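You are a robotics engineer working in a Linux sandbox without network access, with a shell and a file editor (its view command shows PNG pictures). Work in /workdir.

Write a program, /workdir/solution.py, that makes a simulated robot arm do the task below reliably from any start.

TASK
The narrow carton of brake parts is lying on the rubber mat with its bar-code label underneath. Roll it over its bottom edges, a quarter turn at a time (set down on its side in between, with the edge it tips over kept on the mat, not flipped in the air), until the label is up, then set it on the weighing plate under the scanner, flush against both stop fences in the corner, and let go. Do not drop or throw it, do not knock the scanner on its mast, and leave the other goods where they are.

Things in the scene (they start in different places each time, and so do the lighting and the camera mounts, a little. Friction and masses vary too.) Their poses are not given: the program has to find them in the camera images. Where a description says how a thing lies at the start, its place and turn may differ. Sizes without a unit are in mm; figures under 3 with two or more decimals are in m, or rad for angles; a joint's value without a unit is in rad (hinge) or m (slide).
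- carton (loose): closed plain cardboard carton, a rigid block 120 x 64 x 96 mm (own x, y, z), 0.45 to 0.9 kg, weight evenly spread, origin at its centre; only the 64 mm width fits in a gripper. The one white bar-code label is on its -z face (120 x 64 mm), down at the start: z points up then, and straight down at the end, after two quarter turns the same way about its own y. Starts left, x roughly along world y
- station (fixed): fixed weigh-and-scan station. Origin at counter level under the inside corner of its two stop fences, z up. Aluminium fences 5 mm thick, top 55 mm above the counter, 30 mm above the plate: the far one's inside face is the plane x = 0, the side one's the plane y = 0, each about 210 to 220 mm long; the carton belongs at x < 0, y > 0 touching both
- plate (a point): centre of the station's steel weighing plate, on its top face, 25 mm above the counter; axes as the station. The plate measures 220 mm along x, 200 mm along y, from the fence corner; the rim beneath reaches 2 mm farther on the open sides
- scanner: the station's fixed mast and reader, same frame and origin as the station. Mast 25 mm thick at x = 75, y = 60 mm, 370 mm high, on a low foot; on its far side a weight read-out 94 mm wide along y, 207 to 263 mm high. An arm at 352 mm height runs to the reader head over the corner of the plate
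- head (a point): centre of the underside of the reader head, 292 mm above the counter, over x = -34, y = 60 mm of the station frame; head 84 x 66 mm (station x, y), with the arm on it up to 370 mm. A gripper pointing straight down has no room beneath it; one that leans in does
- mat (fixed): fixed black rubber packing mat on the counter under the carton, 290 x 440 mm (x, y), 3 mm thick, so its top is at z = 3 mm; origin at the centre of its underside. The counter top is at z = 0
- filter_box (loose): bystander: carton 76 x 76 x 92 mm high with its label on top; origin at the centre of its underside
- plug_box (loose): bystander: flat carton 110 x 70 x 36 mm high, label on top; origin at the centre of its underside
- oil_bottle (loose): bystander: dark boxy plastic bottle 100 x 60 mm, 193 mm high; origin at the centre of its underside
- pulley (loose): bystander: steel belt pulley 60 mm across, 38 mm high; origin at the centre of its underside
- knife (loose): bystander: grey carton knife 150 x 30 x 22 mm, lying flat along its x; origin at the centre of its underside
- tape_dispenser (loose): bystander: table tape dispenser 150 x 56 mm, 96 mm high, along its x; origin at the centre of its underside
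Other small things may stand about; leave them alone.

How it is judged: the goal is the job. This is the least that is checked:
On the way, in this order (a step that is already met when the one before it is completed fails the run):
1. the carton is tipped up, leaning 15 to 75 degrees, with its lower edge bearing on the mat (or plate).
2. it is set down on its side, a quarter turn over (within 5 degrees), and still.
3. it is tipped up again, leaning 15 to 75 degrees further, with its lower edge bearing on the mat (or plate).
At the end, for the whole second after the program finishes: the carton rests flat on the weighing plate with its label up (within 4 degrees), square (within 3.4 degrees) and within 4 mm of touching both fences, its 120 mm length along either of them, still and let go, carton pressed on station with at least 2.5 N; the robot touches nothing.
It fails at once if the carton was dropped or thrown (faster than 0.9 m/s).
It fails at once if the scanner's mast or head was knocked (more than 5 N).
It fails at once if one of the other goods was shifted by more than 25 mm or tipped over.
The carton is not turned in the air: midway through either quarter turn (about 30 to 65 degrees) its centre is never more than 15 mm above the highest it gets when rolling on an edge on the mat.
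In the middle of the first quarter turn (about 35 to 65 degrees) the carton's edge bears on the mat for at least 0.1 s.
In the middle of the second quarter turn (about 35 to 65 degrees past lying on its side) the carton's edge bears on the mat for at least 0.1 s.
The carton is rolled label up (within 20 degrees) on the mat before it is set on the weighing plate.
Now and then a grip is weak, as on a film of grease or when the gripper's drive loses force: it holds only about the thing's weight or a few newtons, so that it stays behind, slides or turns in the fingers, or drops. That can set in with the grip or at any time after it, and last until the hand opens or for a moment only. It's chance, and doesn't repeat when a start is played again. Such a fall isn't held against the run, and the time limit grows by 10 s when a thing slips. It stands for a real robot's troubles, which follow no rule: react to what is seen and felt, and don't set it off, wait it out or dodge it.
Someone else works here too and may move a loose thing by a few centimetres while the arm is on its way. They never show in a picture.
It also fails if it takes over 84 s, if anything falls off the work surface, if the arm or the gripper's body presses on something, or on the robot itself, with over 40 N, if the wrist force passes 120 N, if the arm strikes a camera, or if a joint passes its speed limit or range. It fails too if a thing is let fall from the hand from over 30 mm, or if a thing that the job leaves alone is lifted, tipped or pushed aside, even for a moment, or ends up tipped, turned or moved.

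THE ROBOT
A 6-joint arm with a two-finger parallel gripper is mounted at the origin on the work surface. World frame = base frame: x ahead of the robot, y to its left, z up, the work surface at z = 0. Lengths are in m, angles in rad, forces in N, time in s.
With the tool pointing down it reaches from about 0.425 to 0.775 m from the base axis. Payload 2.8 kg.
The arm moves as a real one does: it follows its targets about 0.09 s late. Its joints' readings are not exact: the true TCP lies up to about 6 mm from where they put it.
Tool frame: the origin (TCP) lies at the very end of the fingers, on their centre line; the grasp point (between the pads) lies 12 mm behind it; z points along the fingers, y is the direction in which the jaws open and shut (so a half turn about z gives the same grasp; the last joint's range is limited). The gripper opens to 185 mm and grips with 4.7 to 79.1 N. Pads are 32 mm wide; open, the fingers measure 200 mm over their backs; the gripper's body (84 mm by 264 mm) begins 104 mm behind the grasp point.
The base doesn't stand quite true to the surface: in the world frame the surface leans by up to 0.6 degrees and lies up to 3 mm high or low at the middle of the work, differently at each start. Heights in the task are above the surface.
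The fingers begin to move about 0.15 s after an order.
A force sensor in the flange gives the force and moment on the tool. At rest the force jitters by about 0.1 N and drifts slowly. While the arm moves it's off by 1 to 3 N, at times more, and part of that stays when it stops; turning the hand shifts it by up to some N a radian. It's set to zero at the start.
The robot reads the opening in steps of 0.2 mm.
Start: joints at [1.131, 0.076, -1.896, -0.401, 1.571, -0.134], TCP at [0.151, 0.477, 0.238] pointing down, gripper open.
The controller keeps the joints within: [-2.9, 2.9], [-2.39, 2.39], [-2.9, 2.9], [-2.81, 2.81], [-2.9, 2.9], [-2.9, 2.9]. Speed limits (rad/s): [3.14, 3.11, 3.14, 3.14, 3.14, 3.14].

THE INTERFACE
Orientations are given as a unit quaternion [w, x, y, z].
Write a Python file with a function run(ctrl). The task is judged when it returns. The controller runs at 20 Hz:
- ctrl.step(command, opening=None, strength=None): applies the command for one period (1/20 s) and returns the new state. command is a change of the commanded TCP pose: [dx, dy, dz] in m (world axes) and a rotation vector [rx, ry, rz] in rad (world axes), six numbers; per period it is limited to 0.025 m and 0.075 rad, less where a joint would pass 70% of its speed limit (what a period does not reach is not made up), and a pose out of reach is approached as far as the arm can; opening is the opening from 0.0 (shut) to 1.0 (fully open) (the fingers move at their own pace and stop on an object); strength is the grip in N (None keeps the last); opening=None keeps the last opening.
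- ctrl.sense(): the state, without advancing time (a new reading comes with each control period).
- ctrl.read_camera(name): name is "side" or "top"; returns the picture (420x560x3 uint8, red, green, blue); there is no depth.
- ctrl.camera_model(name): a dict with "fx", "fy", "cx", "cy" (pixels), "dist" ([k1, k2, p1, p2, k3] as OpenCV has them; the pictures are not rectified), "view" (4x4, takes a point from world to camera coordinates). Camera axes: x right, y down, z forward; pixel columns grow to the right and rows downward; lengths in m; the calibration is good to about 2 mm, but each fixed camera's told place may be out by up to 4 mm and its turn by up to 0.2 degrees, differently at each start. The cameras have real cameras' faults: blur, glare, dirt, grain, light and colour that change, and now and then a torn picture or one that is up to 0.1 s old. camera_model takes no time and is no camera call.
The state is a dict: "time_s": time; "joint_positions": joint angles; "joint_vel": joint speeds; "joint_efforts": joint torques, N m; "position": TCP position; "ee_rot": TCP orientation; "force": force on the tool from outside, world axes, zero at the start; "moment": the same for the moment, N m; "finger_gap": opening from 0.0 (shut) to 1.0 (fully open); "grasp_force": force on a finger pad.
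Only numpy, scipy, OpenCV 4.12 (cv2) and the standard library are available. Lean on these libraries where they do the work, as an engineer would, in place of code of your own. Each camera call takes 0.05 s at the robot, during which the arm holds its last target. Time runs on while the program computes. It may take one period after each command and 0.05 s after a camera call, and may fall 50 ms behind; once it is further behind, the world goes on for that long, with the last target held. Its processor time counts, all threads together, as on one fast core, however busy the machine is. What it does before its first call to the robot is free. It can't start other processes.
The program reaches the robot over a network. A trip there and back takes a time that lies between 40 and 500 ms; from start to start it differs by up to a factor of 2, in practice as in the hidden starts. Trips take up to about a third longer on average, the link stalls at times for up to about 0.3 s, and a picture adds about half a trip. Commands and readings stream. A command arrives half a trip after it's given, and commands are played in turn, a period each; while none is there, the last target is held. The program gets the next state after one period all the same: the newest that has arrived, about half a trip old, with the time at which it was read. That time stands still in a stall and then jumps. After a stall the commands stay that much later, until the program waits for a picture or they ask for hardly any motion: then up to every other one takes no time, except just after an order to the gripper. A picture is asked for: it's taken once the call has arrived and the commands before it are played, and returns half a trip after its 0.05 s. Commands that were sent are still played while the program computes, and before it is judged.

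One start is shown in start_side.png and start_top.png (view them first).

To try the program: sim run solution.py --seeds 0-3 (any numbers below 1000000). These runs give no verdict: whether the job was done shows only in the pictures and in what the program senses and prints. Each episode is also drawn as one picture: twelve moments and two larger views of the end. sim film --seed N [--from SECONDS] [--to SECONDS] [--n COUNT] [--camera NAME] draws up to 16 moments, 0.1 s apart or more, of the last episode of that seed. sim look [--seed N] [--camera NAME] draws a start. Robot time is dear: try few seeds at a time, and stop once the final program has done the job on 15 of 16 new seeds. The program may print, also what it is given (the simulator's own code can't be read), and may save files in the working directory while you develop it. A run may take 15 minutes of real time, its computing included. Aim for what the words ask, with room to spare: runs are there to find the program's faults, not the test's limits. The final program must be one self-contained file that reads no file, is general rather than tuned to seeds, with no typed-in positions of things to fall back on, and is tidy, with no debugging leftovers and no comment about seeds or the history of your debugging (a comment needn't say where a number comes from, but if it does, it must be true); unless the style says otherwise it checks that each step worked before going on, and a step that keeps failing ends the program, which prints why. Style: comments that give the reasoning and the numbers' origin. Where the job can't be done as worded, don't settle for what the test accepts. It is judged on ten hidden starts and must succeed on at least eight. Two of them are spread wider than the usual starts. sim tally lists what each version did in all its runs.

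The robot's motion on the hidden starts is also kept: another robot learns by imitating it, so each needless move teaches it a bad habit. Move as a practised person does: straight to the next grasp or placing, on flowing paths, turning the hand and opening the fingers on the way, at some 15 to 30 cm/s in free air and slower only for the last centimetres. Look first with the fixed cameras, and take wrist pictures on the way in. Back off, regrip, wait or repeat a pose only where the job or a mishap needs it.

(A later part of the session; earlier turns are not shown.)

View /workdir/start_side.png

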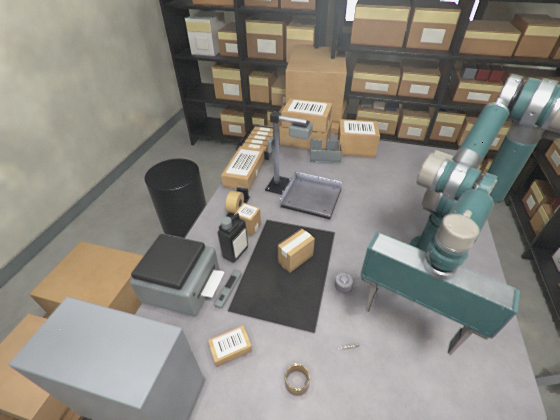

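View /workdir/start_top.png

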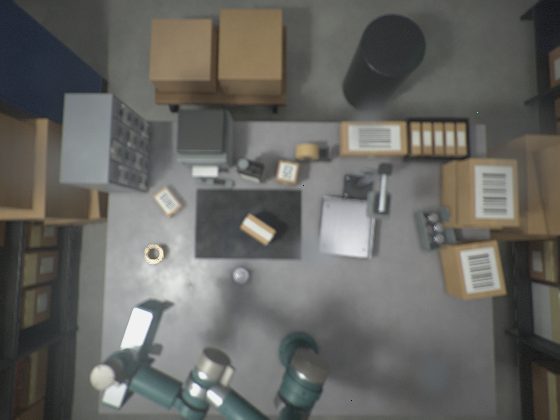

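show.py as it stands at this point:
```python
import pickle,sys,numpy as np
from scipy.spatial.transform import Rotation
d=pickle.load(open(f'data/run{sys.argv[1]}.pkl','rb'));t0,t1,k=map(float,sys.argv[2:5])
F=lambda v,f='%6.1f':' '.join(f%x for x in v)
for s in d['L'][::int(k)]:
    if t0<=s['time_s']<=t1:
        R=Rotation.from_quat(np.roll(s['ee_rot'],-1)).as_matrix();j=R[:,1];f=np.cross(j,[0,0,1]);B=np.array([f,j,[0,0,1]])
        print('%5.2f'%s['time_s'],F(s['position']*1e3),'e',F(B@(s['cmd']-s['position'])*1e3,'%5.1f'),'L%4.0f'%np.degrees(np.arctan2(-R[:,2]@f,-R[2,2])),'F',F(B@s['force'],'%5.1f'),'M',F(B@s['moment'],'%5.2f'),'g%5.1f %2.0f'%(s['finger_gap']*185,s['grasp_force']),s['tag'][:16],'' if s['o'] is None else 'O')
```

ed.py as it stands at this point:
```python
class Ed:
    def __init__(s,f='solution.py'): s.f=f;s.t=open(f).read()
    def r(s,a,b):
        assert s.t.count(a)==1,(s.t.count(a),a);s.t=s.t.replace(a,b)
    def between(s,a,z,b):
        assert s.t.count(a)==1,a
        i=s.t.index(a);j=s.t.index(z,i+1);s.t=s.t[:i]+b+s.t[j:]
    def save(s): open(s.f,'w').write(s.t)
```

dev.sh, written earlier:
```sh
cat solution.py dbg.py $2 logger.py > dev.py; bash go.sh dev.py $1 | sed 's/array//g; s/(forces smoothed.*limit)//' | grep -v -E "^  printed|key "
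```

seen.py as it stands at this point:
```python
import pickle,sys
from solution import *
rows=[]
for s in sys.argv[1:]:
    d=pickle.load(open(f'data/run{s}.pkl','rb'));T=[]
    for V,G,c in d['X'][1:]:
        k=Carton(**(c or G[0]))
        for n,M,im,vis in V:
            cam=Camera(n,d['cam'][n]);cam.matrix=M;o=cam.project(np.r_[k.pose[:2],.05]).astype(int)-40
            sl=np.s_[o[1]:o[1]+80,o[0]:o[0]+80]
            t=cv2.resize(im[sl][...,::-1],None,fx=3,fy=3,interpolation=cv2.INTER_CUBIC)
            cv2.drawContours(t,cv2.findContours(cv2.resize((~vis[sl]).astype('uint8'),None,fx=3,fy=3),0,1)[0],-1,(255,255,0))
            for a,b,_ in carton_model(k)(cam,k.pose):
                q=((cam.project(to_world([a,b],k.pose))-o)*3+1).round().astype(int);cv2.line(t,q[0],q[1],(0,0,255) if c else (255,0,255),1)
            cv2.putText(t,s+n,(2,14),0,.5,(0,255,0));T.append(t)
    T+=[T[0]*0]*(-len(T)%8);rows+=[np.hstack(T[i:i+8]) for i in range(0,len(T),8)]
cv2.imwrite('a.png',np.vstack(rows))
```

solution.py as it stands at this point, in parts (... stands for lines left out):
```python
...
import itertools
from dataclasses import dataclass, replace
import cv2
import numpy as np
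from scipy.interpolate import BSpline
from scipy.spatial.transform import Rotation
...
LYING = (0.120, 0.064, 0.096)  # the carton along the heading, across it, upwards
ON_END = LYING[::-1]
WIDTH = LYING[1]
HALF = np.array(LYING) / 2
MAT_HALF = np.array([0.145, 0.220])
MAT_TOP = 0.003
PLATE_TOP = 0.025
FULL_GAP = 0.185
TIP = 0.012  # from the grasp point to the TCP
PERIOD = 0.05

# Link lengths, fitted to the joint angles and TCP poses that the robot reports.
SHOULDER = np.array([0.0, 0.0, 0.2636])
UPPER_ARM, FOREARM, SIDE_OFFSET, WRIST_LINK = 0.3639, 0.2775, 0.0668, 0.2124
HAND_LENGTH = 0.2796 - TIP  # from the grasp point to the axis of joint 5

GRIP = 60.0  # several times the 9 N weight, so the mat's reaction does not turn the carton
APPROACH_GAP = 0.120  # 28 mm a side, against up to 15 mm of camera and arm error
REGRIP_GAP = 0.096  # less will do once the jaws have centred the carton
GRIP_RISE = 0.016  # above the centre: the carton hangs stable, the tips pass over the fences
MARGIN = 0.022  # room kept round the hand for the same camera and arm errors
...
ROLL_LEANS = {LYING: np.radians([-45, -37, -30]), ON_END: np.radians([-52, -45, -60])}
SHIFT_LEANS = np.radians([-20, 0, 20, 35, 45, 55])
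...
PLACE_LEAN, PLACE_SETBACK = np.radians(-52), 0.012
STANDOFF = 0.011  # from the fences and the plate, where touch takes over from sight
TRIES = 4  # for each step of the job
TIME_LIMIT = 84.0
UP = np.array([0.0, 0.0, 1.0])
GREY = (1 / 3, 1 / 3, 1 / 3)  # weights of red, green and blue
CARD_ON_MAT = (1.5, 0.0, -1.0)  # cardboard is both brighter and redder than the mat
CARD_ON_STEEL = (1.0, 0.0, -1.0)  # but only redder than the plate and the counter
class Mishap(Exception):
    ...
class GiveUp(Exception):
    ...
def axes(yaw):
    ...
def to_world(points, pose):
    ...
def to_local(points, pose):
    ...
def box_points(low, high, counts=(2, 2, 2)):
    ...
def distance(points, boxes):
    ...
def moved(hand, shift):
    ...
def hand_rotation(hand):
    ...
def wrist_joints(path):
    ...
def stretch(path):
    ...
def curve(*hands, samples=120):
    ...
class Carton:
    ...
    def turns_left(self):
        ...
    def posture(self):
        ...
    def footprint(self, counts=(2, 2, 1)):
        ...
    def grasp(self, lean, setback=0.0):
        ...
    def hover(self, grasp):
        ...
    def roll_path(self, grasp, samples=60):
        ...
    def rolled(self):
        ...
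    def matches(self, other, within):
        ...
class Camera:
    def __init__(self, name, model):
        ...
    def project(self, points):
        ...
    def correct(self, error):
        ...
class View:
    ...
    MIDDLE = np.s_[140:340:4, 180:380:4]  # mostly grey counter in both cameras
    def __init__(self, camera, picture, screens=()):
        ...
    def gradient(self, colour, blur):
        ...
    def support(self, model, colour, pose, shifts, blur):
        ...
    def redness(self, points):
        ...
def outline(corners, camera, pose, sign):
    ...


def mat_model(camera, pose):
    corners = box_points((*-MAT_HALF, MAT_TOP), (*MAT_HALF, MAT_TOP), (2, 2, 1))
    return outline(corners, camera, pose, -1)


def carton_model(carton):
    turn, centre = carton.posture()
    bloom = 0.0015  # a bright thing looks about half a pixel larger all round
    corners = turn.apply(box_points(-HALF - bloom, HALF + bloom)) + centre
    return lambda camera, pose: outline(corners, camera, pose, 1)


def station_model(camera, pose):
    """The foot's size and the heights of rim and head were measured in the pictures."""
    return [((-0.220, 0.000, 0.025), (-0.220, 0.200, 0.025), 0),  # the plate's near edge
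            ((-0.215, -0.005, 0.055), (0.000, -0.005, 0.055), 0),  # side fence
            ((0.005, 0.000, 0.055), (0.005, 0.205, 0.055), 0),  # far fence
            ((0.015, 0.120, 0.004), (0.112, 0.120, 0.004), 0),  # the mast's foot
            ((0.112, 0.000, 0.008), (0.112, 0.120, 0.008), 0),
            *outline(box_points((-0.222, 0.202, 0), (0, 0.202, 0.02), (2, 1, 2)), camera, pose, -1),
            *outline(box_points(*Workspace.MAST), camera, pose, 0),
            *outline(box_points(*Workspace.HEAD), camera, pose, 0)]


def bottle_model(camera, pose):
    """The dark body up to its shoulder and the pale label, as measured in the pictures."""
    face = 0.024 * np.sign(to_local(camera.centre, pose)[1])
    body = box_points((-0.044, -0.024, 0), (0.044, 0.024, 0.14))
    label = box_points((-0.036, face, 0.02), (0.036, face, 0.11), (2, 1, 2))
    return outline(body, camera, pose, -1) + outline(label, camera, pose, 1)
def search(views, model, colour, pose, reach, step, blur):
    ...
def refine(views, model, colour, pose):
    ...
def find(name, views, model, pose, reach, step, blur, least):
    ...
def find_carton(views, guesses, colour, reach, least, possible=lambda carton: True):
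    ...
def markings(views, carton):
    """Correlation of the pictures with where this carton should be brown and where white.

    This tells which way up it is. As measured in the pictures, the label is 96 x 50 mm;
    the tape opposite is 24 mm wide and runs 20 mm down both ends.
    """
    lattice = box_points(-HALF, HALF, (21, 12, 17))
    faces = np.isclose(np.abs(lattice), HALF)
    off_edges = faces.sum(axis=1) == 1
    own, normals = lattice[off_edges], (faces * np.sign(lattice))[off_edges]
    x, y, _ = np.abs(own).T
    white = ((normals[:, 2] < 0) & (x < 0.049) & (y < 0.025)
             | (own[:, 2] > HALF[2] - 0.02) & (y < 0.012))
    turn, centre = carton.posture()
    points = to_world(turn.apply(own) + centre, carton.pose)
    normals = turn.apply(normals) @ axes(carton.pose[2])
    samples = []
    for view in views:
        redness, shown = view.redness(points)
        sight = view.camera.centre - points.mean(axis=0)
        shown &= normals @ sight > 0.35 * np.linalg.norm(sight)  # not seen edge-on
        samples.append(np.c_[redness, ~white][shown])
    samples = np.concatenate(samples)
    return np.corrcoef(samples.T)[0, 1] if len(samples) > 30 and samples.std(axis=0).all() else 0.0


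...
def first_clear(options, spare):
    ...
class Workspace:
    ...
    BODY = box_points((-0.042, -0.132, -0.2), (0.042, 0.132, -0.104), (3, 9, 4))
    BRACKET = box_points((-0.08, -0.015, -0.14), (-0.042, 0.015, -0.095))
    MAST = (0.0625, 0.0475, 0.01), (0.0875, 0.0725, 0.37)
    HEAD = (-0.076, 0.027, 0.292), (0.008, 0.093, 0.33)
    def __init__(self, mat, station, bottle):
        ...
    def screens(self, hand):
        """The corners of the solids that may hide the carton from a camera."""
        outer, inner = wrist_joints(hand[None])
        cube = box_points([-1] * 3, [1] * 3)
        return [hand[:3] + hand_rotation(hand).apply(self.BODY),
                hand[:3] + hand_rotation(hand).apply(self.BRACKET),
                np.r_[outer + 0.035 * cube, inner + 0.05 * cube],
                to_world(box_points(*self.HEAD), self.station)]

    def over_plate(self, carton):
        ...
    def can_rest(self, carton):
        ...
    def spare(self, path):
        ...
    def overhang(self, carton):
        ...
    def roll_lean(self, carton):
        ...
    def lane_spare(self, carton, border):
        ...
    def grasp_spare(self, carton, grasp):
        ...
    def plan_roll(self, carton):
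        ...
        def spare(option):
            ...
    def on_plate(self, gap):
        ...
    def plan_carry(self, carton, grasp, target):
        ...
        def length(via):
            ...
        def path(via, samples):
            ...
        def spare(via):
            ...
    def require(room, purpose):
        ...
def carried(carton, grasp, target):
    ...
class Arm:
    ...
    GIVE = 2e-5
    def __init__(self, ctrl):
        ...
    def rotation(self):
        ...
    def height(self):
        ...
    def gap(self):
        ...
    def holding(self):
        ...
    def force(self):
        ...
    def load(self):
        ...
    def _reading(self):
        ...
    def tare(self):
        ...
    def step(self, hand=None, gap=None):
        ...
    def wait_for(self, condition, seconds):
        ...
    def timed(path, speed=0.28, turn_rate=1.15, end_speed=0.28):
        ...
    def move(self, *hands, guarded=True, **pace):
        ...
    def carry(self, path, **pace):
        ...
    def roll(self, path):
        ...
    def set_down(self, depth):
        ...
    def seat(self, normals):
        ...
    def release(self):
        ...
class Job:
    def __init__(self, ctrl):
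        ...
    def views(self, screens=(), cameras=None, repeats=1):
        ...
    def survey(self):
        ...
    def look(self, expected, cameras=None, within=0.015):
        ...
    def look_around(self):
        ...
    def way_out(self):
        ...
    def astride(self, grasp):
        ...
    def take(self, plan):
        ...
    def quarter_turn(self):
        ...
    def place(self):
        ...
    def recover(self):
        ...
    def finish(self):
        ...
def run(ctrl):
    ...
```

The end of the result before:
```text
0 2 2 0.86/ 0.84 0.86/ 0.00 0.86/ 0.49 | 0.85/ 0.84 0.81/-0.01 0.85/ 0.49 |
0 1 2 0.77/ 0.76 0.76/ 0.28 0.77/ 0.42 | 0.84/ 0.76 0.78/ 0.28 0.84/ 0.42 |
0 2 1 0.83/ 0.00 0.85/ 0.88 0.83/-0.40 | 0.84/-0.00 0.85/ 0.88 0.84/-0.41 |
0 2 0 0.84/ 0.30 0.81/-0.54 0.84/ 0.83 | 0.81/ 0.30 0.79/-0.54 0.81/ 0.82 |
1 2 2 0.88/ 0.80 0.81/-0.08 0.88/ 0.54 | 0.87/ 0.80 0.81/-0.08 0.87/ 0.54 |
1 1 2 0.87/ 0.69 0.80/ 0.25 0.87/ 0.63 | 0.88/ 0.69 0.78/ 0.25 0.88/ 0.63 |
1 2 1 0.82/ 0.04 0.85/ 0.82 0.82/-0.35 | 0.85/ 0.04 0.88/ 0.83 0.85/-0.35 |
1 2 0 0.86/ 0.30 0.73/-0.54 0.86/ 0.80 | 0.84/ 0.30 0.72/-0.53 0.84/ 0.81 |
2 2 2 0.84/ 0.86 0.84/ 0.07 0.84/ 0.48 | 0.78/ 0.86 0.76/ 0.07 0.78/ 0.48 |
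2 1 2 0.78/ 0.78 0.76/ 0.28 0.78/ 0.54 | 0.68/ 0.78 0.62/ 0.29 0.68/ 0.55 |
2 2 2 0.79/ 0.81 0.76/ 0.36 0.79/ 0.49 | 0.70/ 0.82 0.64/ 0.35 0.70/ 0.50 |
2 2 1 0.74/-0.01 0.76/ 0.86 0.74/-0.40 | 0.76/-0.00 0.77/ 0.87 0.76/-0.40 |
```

```bash
cd /workdir; bash dev.sh 6,11,15,22; python3 seen.py 6 11 15 22
```

View /workdir/a.png

```text
seed 6: ran (22.62 s, 0.67 s of it while the program computed)
  peaks : {'wrist_N': 79.6, 'joint_speed': 0.52}
     see 2 [0.66, 0.44, 0.35, 0.78, '0.84'] (([ 0.467,  0.348, -1.56 ]), ([-48., 138.,   7.]), 2, 0.003, 0.0)
     plan lean -45 None True
     see 1 [0.67, '0.81'] (([ 0.467,  0.35 , -1.6  ]), ([  0.,   3., -40.]), 2, 0.003, 0.0)
     roll t4.6+2.5 max[ 9. 13. 19.] grip60 shift [-2.5 -1.4 -2.7] Fz [ 3. 19. -5.  1.  6.  5.  5. -1.  7. 11.  7.  7.]
     see 2 [0.74, '0.82'] (([ 0.467,  0.232, -1.553]), ([-1., -8.,  7.]), 1, 0.003, 0.0)
     plan lean -52 None True
     roll t9.9+2.4 max[ 7.  5. 23.] grip60 shift [-1.8 -0.3 -5.7] Fz [-5.  4. -4.  0.  2.  3.  5. -2.  6.  7.  7.  7.]
     see 2 [0.77, '0.79'] (([ 0.469,  0.119, -1.546]), ([-1., -5.,  7.]), 0, 0.003, 0.0)
     carry t15.0+1.8 max[6. 3. 9.] grip60 load [1.6 8.7 5.9 6.4 6.7 6.8 6.2 6.4 6.6 6.1 5.9 6.6]
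     set_down t16.9+1.1 max[3. 3. 9.] grip60 went [  0.    0.  -12.2] endF [-3.3 -3.2  8.8]
     seat t18.0+1.5 max[44. 50. 30.] grip60 went [15.1 14.   0.6] endF [-44.3 -49.9  29.5]
     see 2 [0.7, '0.79'] (([ 0.471, -0.203, -1.598]), ([ -1., -10.,   7.]), 0, 0.025, 0.0)
    Done: the carton lies label up against both fences.
seed 11: ran (23.96 s, 0.83 s of it while the program computed)
  peaks : {'wrist_N': 42.93, 'joint_speed': 0.5}
     see 2 [0.61, 0.3, 0.35, 0.84, '0.67'] (([ 0.58 ,  0.303, -1.737]), ([  66.,   92., -163.]), 2, 0.003, 0.0)
     plan lean -30 [ 0.514  0.311 -1.574] True
     see 1 [0.79, '0.81'] (([ 0.581,  0.305, -1.791]), ([  0.,   2., -54.]), 2, 0.003, 0.0)
     carry t5.0+0.8 max[2. 3. 6.] grip60 load [2.1 6.6 5.3 5.9 6.5]
     set_down t5.8+0.5 max[3. 5. 9.] grip60 went [ 0.   0.  -3.2] endF [ 2.8 -5.4  8.6]
     roll t6.3+2.4 max[3. 5. 9.] grip60 shift [ 0.3  0.7 -4.8] Fz [ 4.  6.  0.  6.  7.  6. -3.  2.  4.  1.  3.  1.]
     see 2 [0.79, '0.82'] (([ 0.51 ,  0.205, -1.548]), ([-4.,  2., 26.]), 1, 0.003, 0.0)
     plan lean -52 None True
     roll t11.6+2.5 max[ 4.  7. 20.] grip59 shift [-0.6  0.5 -6.4] Fz [-4.  4. -1.  3.  6.  4.  5. -3. -1. -0.  3.  4.]
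     see 2 [0.8, '0.78'] (([ 0.512,  0.099, -1.527]), ([-1.,  2., 21.]), 0, 0.003, 0.0)
     carry t16.7+2.3 max[3. 2. 9.] grip60 load [4.4 8.5 5.3 6.6 6.4 6.4 6.5 6.2 6.4 6.4 6.5 6.4 6.8 5.4 6. ]
     set_down t19.0+0.7 max[2. 2. 6.] grip60 went [  0.    0.  -10.4] endF [-1.8 -2.1  4.3]
     seat t19.7+1.3 max[27. 30. 17.] grip60 went [13.2 12.4  0.1] endF [-27.5 -30.1  17.2]
     see 2 [0.7, '0.76'] (([ 0.463, -0.34 , -1.737]), ([-1., -2., 14.]), 0, 0.025, 0.0)
    Done: the carton lies label up against both fences.
seed 15: ran (36.1 s, 0.95 s of it while the program computed)
  peaks : {'wrist_N': 33.37, 'joint_speed': 0.52}
     see 2 [0.67, 0.48, 0.3, 0.79, '0.83'] (([ 0.584,  0.204, -1.921]), ([  71.,  -10., -350.]), 2, 0.003, 0.0)
     TIGHT roll the carton -0.001098068839120482
     plan lean 55 [ 0.512  0.294 -1.571] False
     see 2 [0.75, '0.81'] (([ 0.584,  0.204, -1.921]), ([0., 0., 0.]), 2, 0.003, 0.0)
     carry t5.5+1.0 max[3. 1. 7.] grip60 load [1.9 7.5 6.6 6.7 6.5 6. ]
     set_down t6.5+0.3 max[2. 5. 6.] grip60 went [ 0.   0.  -2.1] endF [ 2.2 -5.2  5.8]
     see 2 [0.72, '0.81'] (([ 0.51 ,  0.297, -1.557]), ([-2.,  3., 14.]), 2, 0.003, 0.0)
     plan lean -45 None True
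     roll t9.5+2.4 max[ 6. 10. 23.] grip59 shift [ 0.4 -0.5  0.6] Fz [ 8. 16.  3. 11. 15. 14. 14. -1.  8.  9.  1.  1.]
     see 2 [0.73, '0.84'] (([ 0.507,  0.192, -1.524]), ([-5.,  3., 33.]), 1, 0.003, 0.0)
     plan lean -52 None True
     roll t14.7+2.5 max[ 6.  8. 17.] grip60 shift [-0.7 -0.  -1.7] Fz [-3.  0.  5.  8.  7.  7. 17. -1.  4. 16.  6.  4.]
     see 2 [0.7, '0.78'] (([ 0.511,  0.084, -1.463]), ([-1.,  1., 61.]), 0, 0.003, 0.0)
     carry t19.7+2.0 max[3. 3. 9.] grip59 load [-0.7  9.2  5.2  6.8  6.5  6.7  6.4  6.5  6.5  6.7  6.8  5.7  5.8]
     set_down t21.8+1.0 max[2. 2. 6.] grip59 went [  0.    0.  -13.1] endF [-1.7 -1.8  3.9]
     seat t22.7+1.6 max[17. 27. 13.] grip59 went [16.  15.2  0.1] endF [-16.6 -26.3  13. ]
     see 2 [0.8, '0.62'] (([ 0.547, -0.309, -1.625]), ([ -0., -22.,  59.]), 0, 0.025, 0.0)
     see 2 [0.79, '0.77', 0.8, '-0.57', 0.81, '0.63', 0.79, '-0.46', 0.8, '0.61'] (([ 0.547, -0.308, -1.625]), ([ -14., -102.,  -54.]), 0, 0.025, 0.0)
     TIGHT carry the carton into the station -0.008888990282158782
     carry t28.5+2.5 max[8. 2. 8.] grip59 load [1.5 3.7 5.3 6.  6.  5.9 5.9 5.8 9.7 6.8 5.7 6.  5.9 5.9 4.4 5.6]
     set_down t31.0+0.6 max[4. 2. 6.] grip59 went [ 0.   0.  -9.8] endF [-0.7 -2.3  3.7]
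     seat t31.6+1.6 max[10. 20.  8.] grip59 went [16.5 15.1  0.2] endF [ -9.4 -18.5   7.7]
     see 2 [0.82, '0.77'] (([ 0.548, -0.276, -1.611]), ([ 0., 12., 73.]), 0, 0.025, 0.0)
    Done: the carton lies label up against both fences.
seed 22: ran (21.82 s, 0.66 s of it while the program computed)
  peaks : {'wrist_N': 41.59, 'joint_speed': 0.41}
     see 2 [0.63, 0.47, 0.36, 0.83, '0.82'] (([ 0.439,  0.291, -1.091]), ([-74.,  80., 480.]), 2, 0.003, 0.0)
     plan lean -45 None True
     see 1 [0.79, '0.82'] (([ 0.44 ,  0.294, -1.072]), ([ 1.,  4., 19.]), 2, 0.003, 0.0)
     roll t4.4+2.5 max[13. 12. 23.] grip60 shift [-0.6  0.1  1.9] Fz [ 3. 23. 10. 16. 13. 11. 11. 14.  3.  2.  6.  8.]
     see 2 [0.78, '0.80'] (([ 0.486,  0.193, -1.112]), ([ -4.,  -2., -21.]), 1, 0.003, 0.0)
     plan lean -60 None True
     roll t10.1+2.4 max[ 8. 16. 22.] grip59 shift [-0.4  0.   0.3] Fz [ 4. 22.  9. 10. 13. 13. 10. 13.  3.  8.  6.  2.]
     see 2 [0.78, '0.82'] (([ 0.529,  0.096, -1.152]), ([ -4.,  -1., -40.]), 0, 0.003, 0.0)
     carry t15.0+1.8 max[ 4.  3. 11.] grip59 load [-4.5 12.   7.4  8.2  8.4  8.5  8.5  8.3  8.4  7.6  7.9  8.2]
     set_down t16.9+0.6 max[1. 3. 8.] grip59 went [ 0.   0.  -8.3] endF [-1.3 -3.1  5.1]
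     seat t17.5+1.3 max[24. 30. 15.] grip59 went [12.9 12.7  0.2] endF [-24.3 -30.2  14.5]
     see 2 [0.85, '0.81'] (([ 0.619, -0.209, -1.557]), ([ 0., -6., 14.]), 0, 0.025, 0.0)
    Done: the carton lies label up against both fences.
seed 6 drawn, picture: /workdir/pics/film_32_6.png
seed 11 drawn, picture: /workdir/pics/film_32_11.png
seed 15 drawn, picture: /workdir/pics/film_32_15.png
seed 22 drawn, picture: /workdir/pics/film_32_22.png
4 run
```

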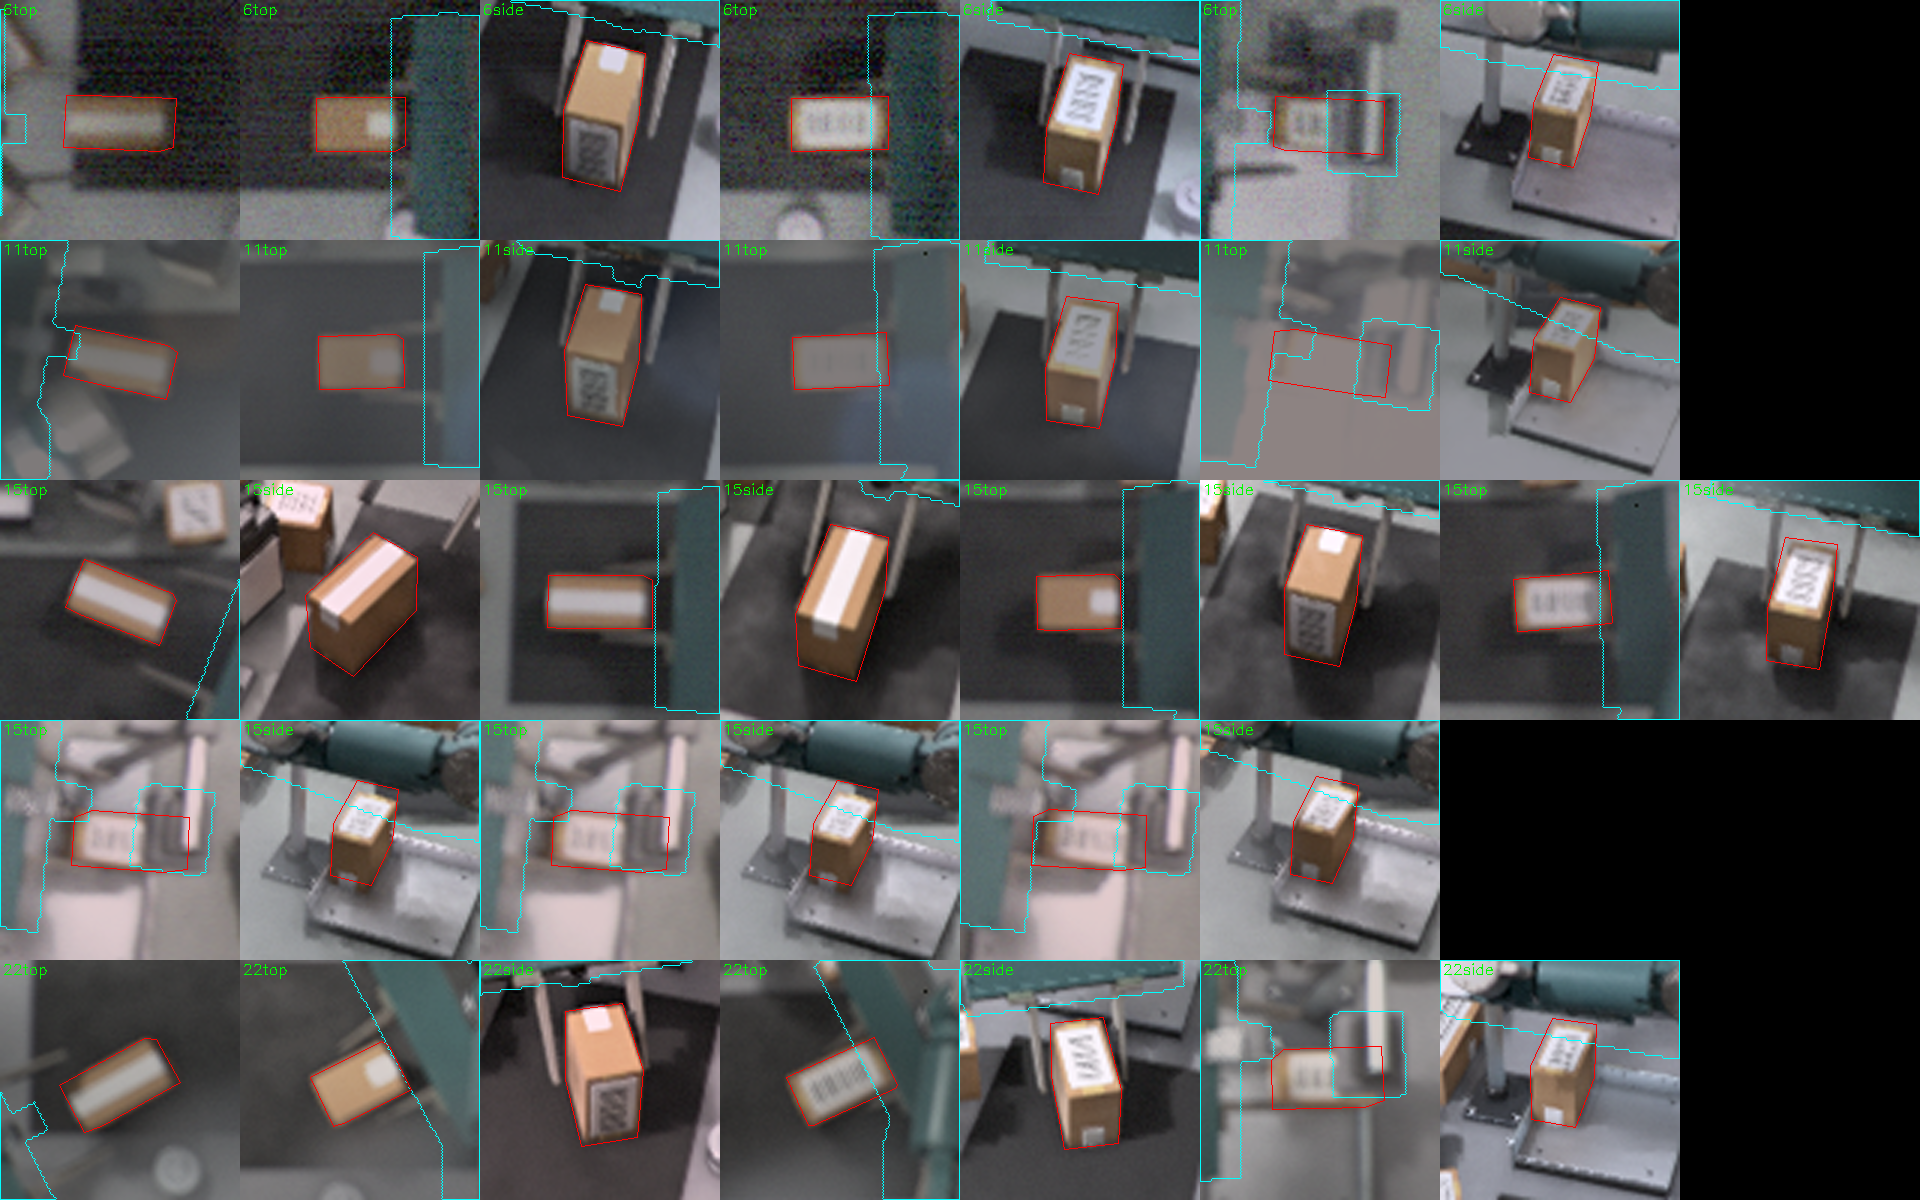

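```bash
cd /workdir; python3 show.py 6 17.7 19.9 1 | cut -c1-110; python3 - <<'E'
from ed import Ed
e=Ed()
e.between("def carton_model","def station_model",'''def carton_model(carton):
    """Its outline, and those of the white patches that face the camera (white is less red)."""
    turn, centre = carton.posture()
    bloom = 0.001  # a bright thing looks a fraction of a pixel larger all round
    corners = turn.apply(box_points(-HALF - bloom, HALF + bloom)) + centre
    patches = [(turn.apply(normal), turn.apply(box_points(low, high)) + centre)
               for normal, low, high in WHITE_PATCHES]

    def model(camera, pose):
        sight = to_local(camera.centre, pose)
        edges = outline(corners, camera, pose, 1)
        for normal, patch in patches:
            if normal @ sight > FACING * np.linalg.norm(sight):
                edges += outline(patch, camera, pose, -1)
        return edges

    return model


''')
e.r("# Link lengths",'''# The carton's white patches as measured in the pictures (outward normal, two corners in
# its own axes): the label, and the packing tape over the opposite face and down both ends.
WHITE_PATCHES = [((0, 0, -1), (-0.047, -0.025, -0.048), (0.047, 0.025, -0.048)),
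                 ((0, 0, 1), (-0.06, -0.012, 0.048), (0.06, 0.012, 0.048)),
                 ((1, 0, 0), (0.06, -0.012, 0.026), (0.06, 0.012, 0.048)),
                 ((-1, 0, 0), (-0.06, -0.012, 0.026), (-0.06, 0.012, 0.048))]
FACING = 0.35  # a face is too foreshortened to read if its cosine to the camera is less

# Link lengths''')
e.between('''    """Correlation of the pictures''',"    lattice =",'''    """Correlation of the pictures with where this carton should be brown and where white."""
''')
e.between("    x, y, _ = np.abs(own).T","    turn, centre",'''    white = distance(own, [((0, 0, 0), low, high) for _, low, high in WHITE_PATCHES]) < 1e-6
''')
e.r("0.35 * np.linalg.norm(sight)  # not seen edge-on","FACING * np.linalg.norm(sight)")
e.r('''                edges += outline(patch, camera, pose, -1)
''','''                # Where the tape runs over an edge of the carton, it has no border.
                edges += [edge for edge in outline(patch, camera, pose, -1) if on_face(*edge[:2])]
''')
e.r('''    def model(camera, pose):
''','''    def on_face(start, end):
        own = ((start + end) / 2 - centre) @ turn.as_matrix()
        return (np.abs(own) > HALF - 1e-6).sum() == 1

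    def model(camera, pose):
''')
e.r("outer + 0.035 * cube, inner + 0.05 * cube","outer + 0.028 * cube, inner + 0.04 * cube")
e.save()
E
cat > re2.txt <<'E'
import pickle,sys,time
from solution import *
np.set_printoptions(precision=3,suppress=True)
for s in sys.argv[1:]:
    d=pickle.load(open(f'data/run{s}.pkl','rb'))
    for V,G,c in d['X']:
        if len(G)>1: continue
        vs=[]
        for n,M,im,vis in V:
            cam=Camera(n,d['cam'][n]);cam.matrix=M;v=View(cam,im);v.rgb=im.astype('f')/110;v.visible=vis.astype('f');vs.append(v)
        o=[];g=Carton(**(G[0] if V is not d['X'][0][0] else c))
        for col in(CARD_ON_MAT,(1.2,0,-1.),CARD_ON_STEEL):
            m=carton_model(g);p,e=search(vs,m,col,g.pose,(.06,.06,.3),(.006,.006,.13),1.5);p=refine(vs,m,col,p);o.append('%.2f/%5.2f %4.0f %4.0f %4.0f |'%(e,markings(vs,replace(g,pose=p)),*(p-g.pose)*1e3))
        print(s,len(vs),g.turns_left,g.floor,*o,((c['pose']-g.pose)*1e3).round())
E
python3 - 6 11 15 22 < re2.txt;  python3 - 0 1 2 < re.txt
```

```text
17.73  461.6 -179.6   81.3 e   0.5  -0.1  -3.0 L -52 F   3.0  -1.9  -9.1 M -0.09  2.37 -0.17 g 63.8 60 set_dow
17.77  461.6 -179.6   80.7 e   0.5  -0.0  -3.0 L -52 F   3.1  -2.1  -8.7 M -0.11  2.36 -0.22 g 63.8 60 set_dow
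17.82  461.7 -179.8   80.5 e   0.3  -0.2  -3.5 L -52 F   3.0  -2.4  -6.8 M -0.27  1.88 -0.31 g 63.8 60 set_dow
17.88  462.0 -180.0   80.4 e   0.1  -0.5  -4.0 L -52 F   1.9  -2.8  -3.1 M -0.53  1.36 -0.46 g 63.8 60 set_dow
17.93  462.2 -180.2   80.4 e  -0.2  -0.7  -4.6 L -52 F   1.3  -4.0   1.4 M -0.86  0.79 -0.67 g 63.8 60 set_dow
17.98  462.4 -180.5   80.4 e  -0.4  -0.9  -0.0 L -52 F  -0.1  -5.3   5.3 M -1.20  0.22 -0.89 g 63.8 60 set_dow
18.02  462.6 -180.7   80.4 e  -0.0  -0.5   0.1 L -52 F  -0.8  -6.2   8.0 M -1.42 -0.15 -1.04 g 63.8 60 seat<pl
18.07  462.8 -180.9   80.5 e   0.4  -0.1   0.3 L -52 F  -1.7  -5.8  11.8 M -1.52 -0.54 -1.05 g 63.8 60 seat<pl
18.12  462.8 -180.9   80.5 e   1.0   0.5   0.4 L -52 F   3.7  -3.2  -2.0 M -0.53  1.15 -0.37 g 63.8 60 seat<pl
18.18  462.6 -180.6   80.5 e   1.9   1.3   0.5 L -52 F   3.5  -1.8  -7.2 M -0.04  2.05 -0.11 g 63.8 60 seat<pl
18.23  462.5 -180.6   80.5 e   2.5   2.0   0.5 L -52 F   2.5  -2.4  -8.3 M -0.11  2.29 -0.21 g 63.8 60 seat<pl
18.27  462.7 -181.0   80.6 e   2.7   2.4   0.4 L -52 F   2.7  -2.4  -8.7 M -0.07  2.36 -0.20 g 63.8 60 seat<pl
18.32  463.2 -181.6   80.7 e   2.7   2.5   0.2 L -52 F   3.0  -2.6  -9.0 M -0.08  2.38 -0.20 g 63.8 60 seat<pl
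18.38  463.9 -182.2   81.1 e   2.7   2.4  -0.2 L -52 F   3.2  -2.4  -9.0 M -0.08  2.36 -0.18 g 63.8 60 seat<pl
18.43  464.6 -182.9   81.6 e   2.7   2.2  -0.6 L -52 F   2.4  -2.1  -9.1 M -0.08  2.38 -0.18 g 63.8 60 seat<pl
18.48  465.3 -183.5   82.0 e   2.7   2.1  -1.0 L -52 F   3.0  -2.3  -8.9 M -0.08  2.37 -0.17 g 63.8 60 seat<pl
18.52  466.0 -184.1   82.5 e   2.7   2.0  -1.5 L -52 F   2.3  -1.9  -8.6 M -0.07  2.37 -0.16 g 63.8 60 seat<pl
18.57  466.7 -184.7   82.9 e   2.7   1.9  -1.9 L -52 F   3.0  -2.0  -8.9 M -0.07  2.34 -0.17 g 63.8 60 seat<pl
18.62  467.3 -185.3   83.0 e   2.7   1.9  -2.0 L -52 F   2.8  -2.3  -8.9 M -0.09  2.33 -0.18 g 63.8 60 seat<pl
18.68  467.7 -186.0   82.8 e   2.7   2.0  -1.8 L -52 F   3.2  -2.3  -8.8 M -0.09  2.36 -0.17 g 63.8 60 seat<pl
18.73  468.1 -186.5   82.3 e   2.7   2.2  -1.3 L -52 F   3.1  -1.9  -8.9 M -0.08  2.36 -0.17 g 63.8 60 seat<pl
18.77  468.4 -187.1   81.8 e   2.8   2.5  -0.8 L -52 F   2.9  -2.1  -9.3 M -0.10  2.44 -0.21 g 63.8 60 seat<pl
18.82  469.0 -187.7   81.7 e   2.8   2.5  -0.7 L -52 F   3.0  -2.3  -9.4 M -0.09  2.40 -0.20 g 63.8 60 seat<pl
18.88  469.6 -188.3   81.7 e   2.8   2.4  -0.7 L -52 F   3.6  -2.7  -9.7 M -0.10  2.40 -0.19 g 63.8 60 seat<pl
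18.93  470.2 -188.9   81.7 e   2.8   2.4  -0.7 L -52 F   2.8  -2.5  -8.8 M -0.07  2.37 -0.17 g 63.8 60 seat<pl
18.98  470.9 -189.6   81.7 e   2.8   2.3  -0.7 L -52 F   3.0  -2.5  -8.5 M -0.06  2.36 -0.20 g 63.8 60 seat<pl
19.02  471.5 -190.2   81.7 e   2.8   2.3  -0.7 L -52 F   2.7  -2.5  -9.1 M -0.09  2.38 -0.18 g 63.8 60 seat<pl
19.07  472.1 -190.8   81.7 e   2.8   2.3  -0.7 L -52 F   2.6  -2.2  -8.8 M -0.08  2.38 -0.16 g 63.8 60 seat<pl
19.12  472.7 -191.5   81.7 e   2.8   2.3  -0.7 L -52 F   2.9  -2.2  -8.8 M -0.08  2.35 -0.15 g 63.8 60 seat<pl
19.18  473.0 -192.0   81.5 e   2.8   2.5  -0.5 L -52 F   0.3  -7.7  -7.9 M -1.25  2.44 -1.60 g 63.8 60 seat<pl
19.23  473.1 -192.7   81.1 e   2.8   3.0  -0.1 L -52 F   0.7  -8.5  -8.0 M -1.31  2.44 -1.71 g 63.8 60 seat<pl
19.27  473.2 -193.3   80.7 e   2.7   3.0   0.3 L -52 F  -0.2 -11.7  -7.1 M -1.97  2.48 -2.60 g 63.8 60 seat<pl
19.32  473.4 -193.6   80.4 e   3.1   2.8   0.6 L -52 F -18.8 -24.7   5.7 M -4.52  2.81 -6.30 g 63.8 60 seat<pl
19.38  473.5 -193.6   80.3 e   2.9   2.5   0.7 L -52 F -28.0 -35.1  14.9 M -6.11  2.40 -8.88 g 63.8 60 seat<pl
19.43  473.5 -193.6   80.3 e   2.5   2.1   0.7 L -52 F -32.6 -42.4  19.6 M -7.25  2.29 -10.76 g 63.8 60 seat<p
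19.48  473.6 -193.6   80.3 e   2.0   1.4   0.7 L -52 F -41.1 -52.1  26.1 M -8.82  2.38 -13.12 g 63.8 60 seat<p
19.52  473.6 -193.7   80.3 e   1.9   1.4   0.7 L -52 F -44.6 -57.6  29.2 M -9.73  2.29 -14.40 g 63.8 60 releas
19.57  473.6 -193.7   80.3 e   1.9   1.4   0.7 L -52 F -44.2 -57.9  28.8 M -9.83  2.34 -14.49 g 63.8 60 wait_f
19.62  473.6 -193.7   80.3 e   1.9   1.4   0.7 L -52 F -44.2 -57.8  28.8 M -9.83  2.33 -14.51 g 63.8 60 wait_f
19.68  473.6 -193.7   80.3 e   1.9   1.4   0.7 L -52 F -44.1 -57.8  28.6 M -9.82  2.34 -14.49 g 63.8 60 wait_f
19.73  473.6 -193.7   80.3 e   1.9   1.4   0.7 L -52 F -44.4 -58.0  28.4 M -9.83  2.33 -14.50 g 63.8 60 wait_f
19.77  474.3 -194.0   80.9 e   1.6   0.7   0.1 L -52 F   4.0  -3.5  -2.1 M -0.21  1.08 -0.35 g 65.9  0 wait_fo
19.82  475.5 -194.6   82.0 e   1.1  -0.5  -1.0 L -52 F   3.2  -1.4  -2.2 M -0.04  1.13 -0.14 g 72.7  0 wait_fo
19.88  476.0 -195.0   82.4 e   0.3  -1.1  -1.2 L -52 F   2.8  -1.5  -3.0 M -0.05  1.20 -0.14 g 81.1  0 move<pl
6 2 2 0.003 0.67/ 0.84    0    1   -7 | 0.78/ 0.84    0    1   -7 | 0.77/ 0.84    0    1   -7 | [0. 0. 0.]
6 1 2 0.003 0.53/ 0.81    1   -1  -26 | 0.61/ 0.81    1   -1  -26 | 0.64/ 0.82    0   -2  -33 | [  0.   3. -40.]
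6 2 1 0.003 0.63/ 0.79   -1   -9   14 | 0.71/ 0.80   -1   -8    7 | 0.70/ 0.80    0   -8    7 | [-1. -8.  7.]
6 2 0 0.003 0.51/ 0.77   -1   -5   -7 | 0.67/ 0.76    0   -5   -7 | 0.62/ 0.76    1   -5   -7 | [-1. -5.  7.]
6 2 0 0.025 0.47/ 0.73   -3  -10    0 | 0.59/ 0.74   -2   -8    0 | 0.65/ 0.76   -2   -6   -7 | [ -1. -10.   7.]
11 2 2 0.003 0.77/ 0.68    0    1   -7 | 0.83/ 0.68    0    1  -14 | 0.83/ 0.68    0    1  -14 | [0. 0. 0.]
11 1 2 0.003 0.72/ 0.81    1    2  -54 | 0.78/ 0.82    0    2  -47 | 0.81/ 0.82    0    1  -40 | [  0.   2. -54.]
11 2 1 0.003 0.68/ 0.82   -4    2   19 | 0.75/ 0.82   -4    2   21 | 0.77/ 0.82   -4    2   14 | [-4.  2. 26.]
11 2 0 0.003 0.51/ 0.75   -2    3   14 | 0.63/ 0.75   -2    2   14 | 0.71/ 0.76   -1    3    7 | [-1.  2. 21.]
11 2 0 0.025 0.46/ 0.72   -2   -1   21 | 0.55/ 0.72   -2   -1   21 | 0.58/ 0.72   -1   -2   21 | [-1. -2. 14.]
15 2 2 0.003 0.74/ 0.83    0    0   -7 | 0.85/ 0.83    0    1   -7 | 0.87/ 0.83    0    1   -7 | [0. 0. 0.]
15 2 2 0.003 0.68/ 0.81    0    1    0 | 0.79/ 0.81    0    1   -7 | 0.85/ 0.81    0    1   -7 | [0. 0. 0.]
15 2 2 0.003 0.65/ 0.81   -2    4    7 | 0.76/ 0.81   -2    3    0 | 0.84/ 0.80   -2    1  -14 | [-2.  3. 14.]
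15 2 1 0.003 0.63/ 0.83   -5    4   26 | 0.71/ 0.82   -5    3   19 | 0.80/ 0.82   -5    2   14 | [-5.  3. 33.]
15 2 0 0.003 0.37/ 0.78   -2    1   40 | 0.56/ 0.79   -2    1   21 | 0.71/ 0.79   -2    1   14 | [-1.  1. 61.]
15 2 0 0.025 0.38/ 0.69   -0   -9   97 | 0.56/ 0.75   -2   -2   61 | 0.73/ 0.75   -2   -1   61 | [ -0. -22.  59.]
15 2 0 0.025 0.35/-0.40    0  -64   83 | 0.50/ 0.75   -0   15   73 | 0.71/ 0.76   -1   16   54 | [ 0. 12. 73.]
22 2 2 0.003 0.77/ 0.82    0    0    7 | 0.88/ 0.82    0    0    7 | 0.84/ 0.82    0    1   14 | [0. 0. 0.]
22 1 2 0.003 0.66/ 0.83    1    2   33 | 0.80/ 0.83    1    1   19 | 0.86/ 0.83    1    1   21 | [ 1.  4. 19.]
22 2 1 0.003 0.66/ 0.78   -3   -1  -26 | 0.72/ 0.78   -3   -3  -14 | 0.80/ 0.79   -4   -3    0 | [ -4.  -2. -21.]
22 2 0 0.003 0.46/ 0.81   -4   -1  -26 | 0.64/ 0.81   -4    0  -21 | 0.75/ 0.81   -4   -1  -21 | [ -4.  -1. -40.]
22 2 0 0.025 0.53/ 0.77   -1   -4   19 | 0.70/ 0.78   -2   -3   14 | 0.79/ 0.78   -1   -3   14 | [ 0. -6. 14.]
0 2 2 0.81/ 0.84 0.63/ 0.03 0.43/ 0.43 | 0.87/ 0.85 0.62/ 0.02 0.45/ 0.42 |
0 1 2 0.65/ 0.76 0.70/ 0.28 0.31/ 0.31 | 0.85/ 0.77 0.75/ 0.28 0.42/ 0.31 |
0 2 1 0.58/-0.00 0.74/ 0.86 0.29/-0.40 | 0.59/-0.01 0.84/ 0.86 0.29/-0.39 |
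0 2 0 0.63/ 0.30 0.48/-0.58 0.58/ 0.82 | 0.59/ 0.30 0.44/-0.57 0.80/ 0.82 |
1 2 2 0.80/ 0.81 0.60/-0.07 0.42/ 0.47 | 0.87/ 0.81 0.61/-0.06 0.53/ 0.47 |
1 1 2 0.74/ 0.69 0.72/ 0.25 0.39/ 0.53 | 0.86/ 0.69 0.73/ 0.25 0.54/ 0.53 |
1 2 1 0.57/ 0.04 0.71/ 0.83 0.27/-0.36 | 0.64/ 0.04 0.85/ 0.83 0.33/-0.35 |
1 2 0 0.65/ 0.30 0.46/-0.56 0.53/ 0.78 | 0.64/ 0.30 0.40/-0.52 0.80/ 0.78 |
2 2 2 0.79/ 0.86 0.60/ 0.09 0.42/ 0.42 | 0.81/ 0.86 0.55/ 0.07 0.43/ 0.42 |
2 1 2 0.69/ 0.79 0.69/ 0.29 0.35/ 0.44 | 0.70/ 0.80 0.59/ 0.29 0.40/ 0.46 |
2 2 2 0.71/ 0.82 0.68/ 0.36 0.36/ 0.43 | 0.73/ 0.82 0.61/ 0.36 0.40/ 0.44 |
2 2 1 0.50/-0.01 0.62/ 0.84 0.24/-0.41 | 0.55/-0.01 0.76/ 0.84 0.26/-0.39 |
```

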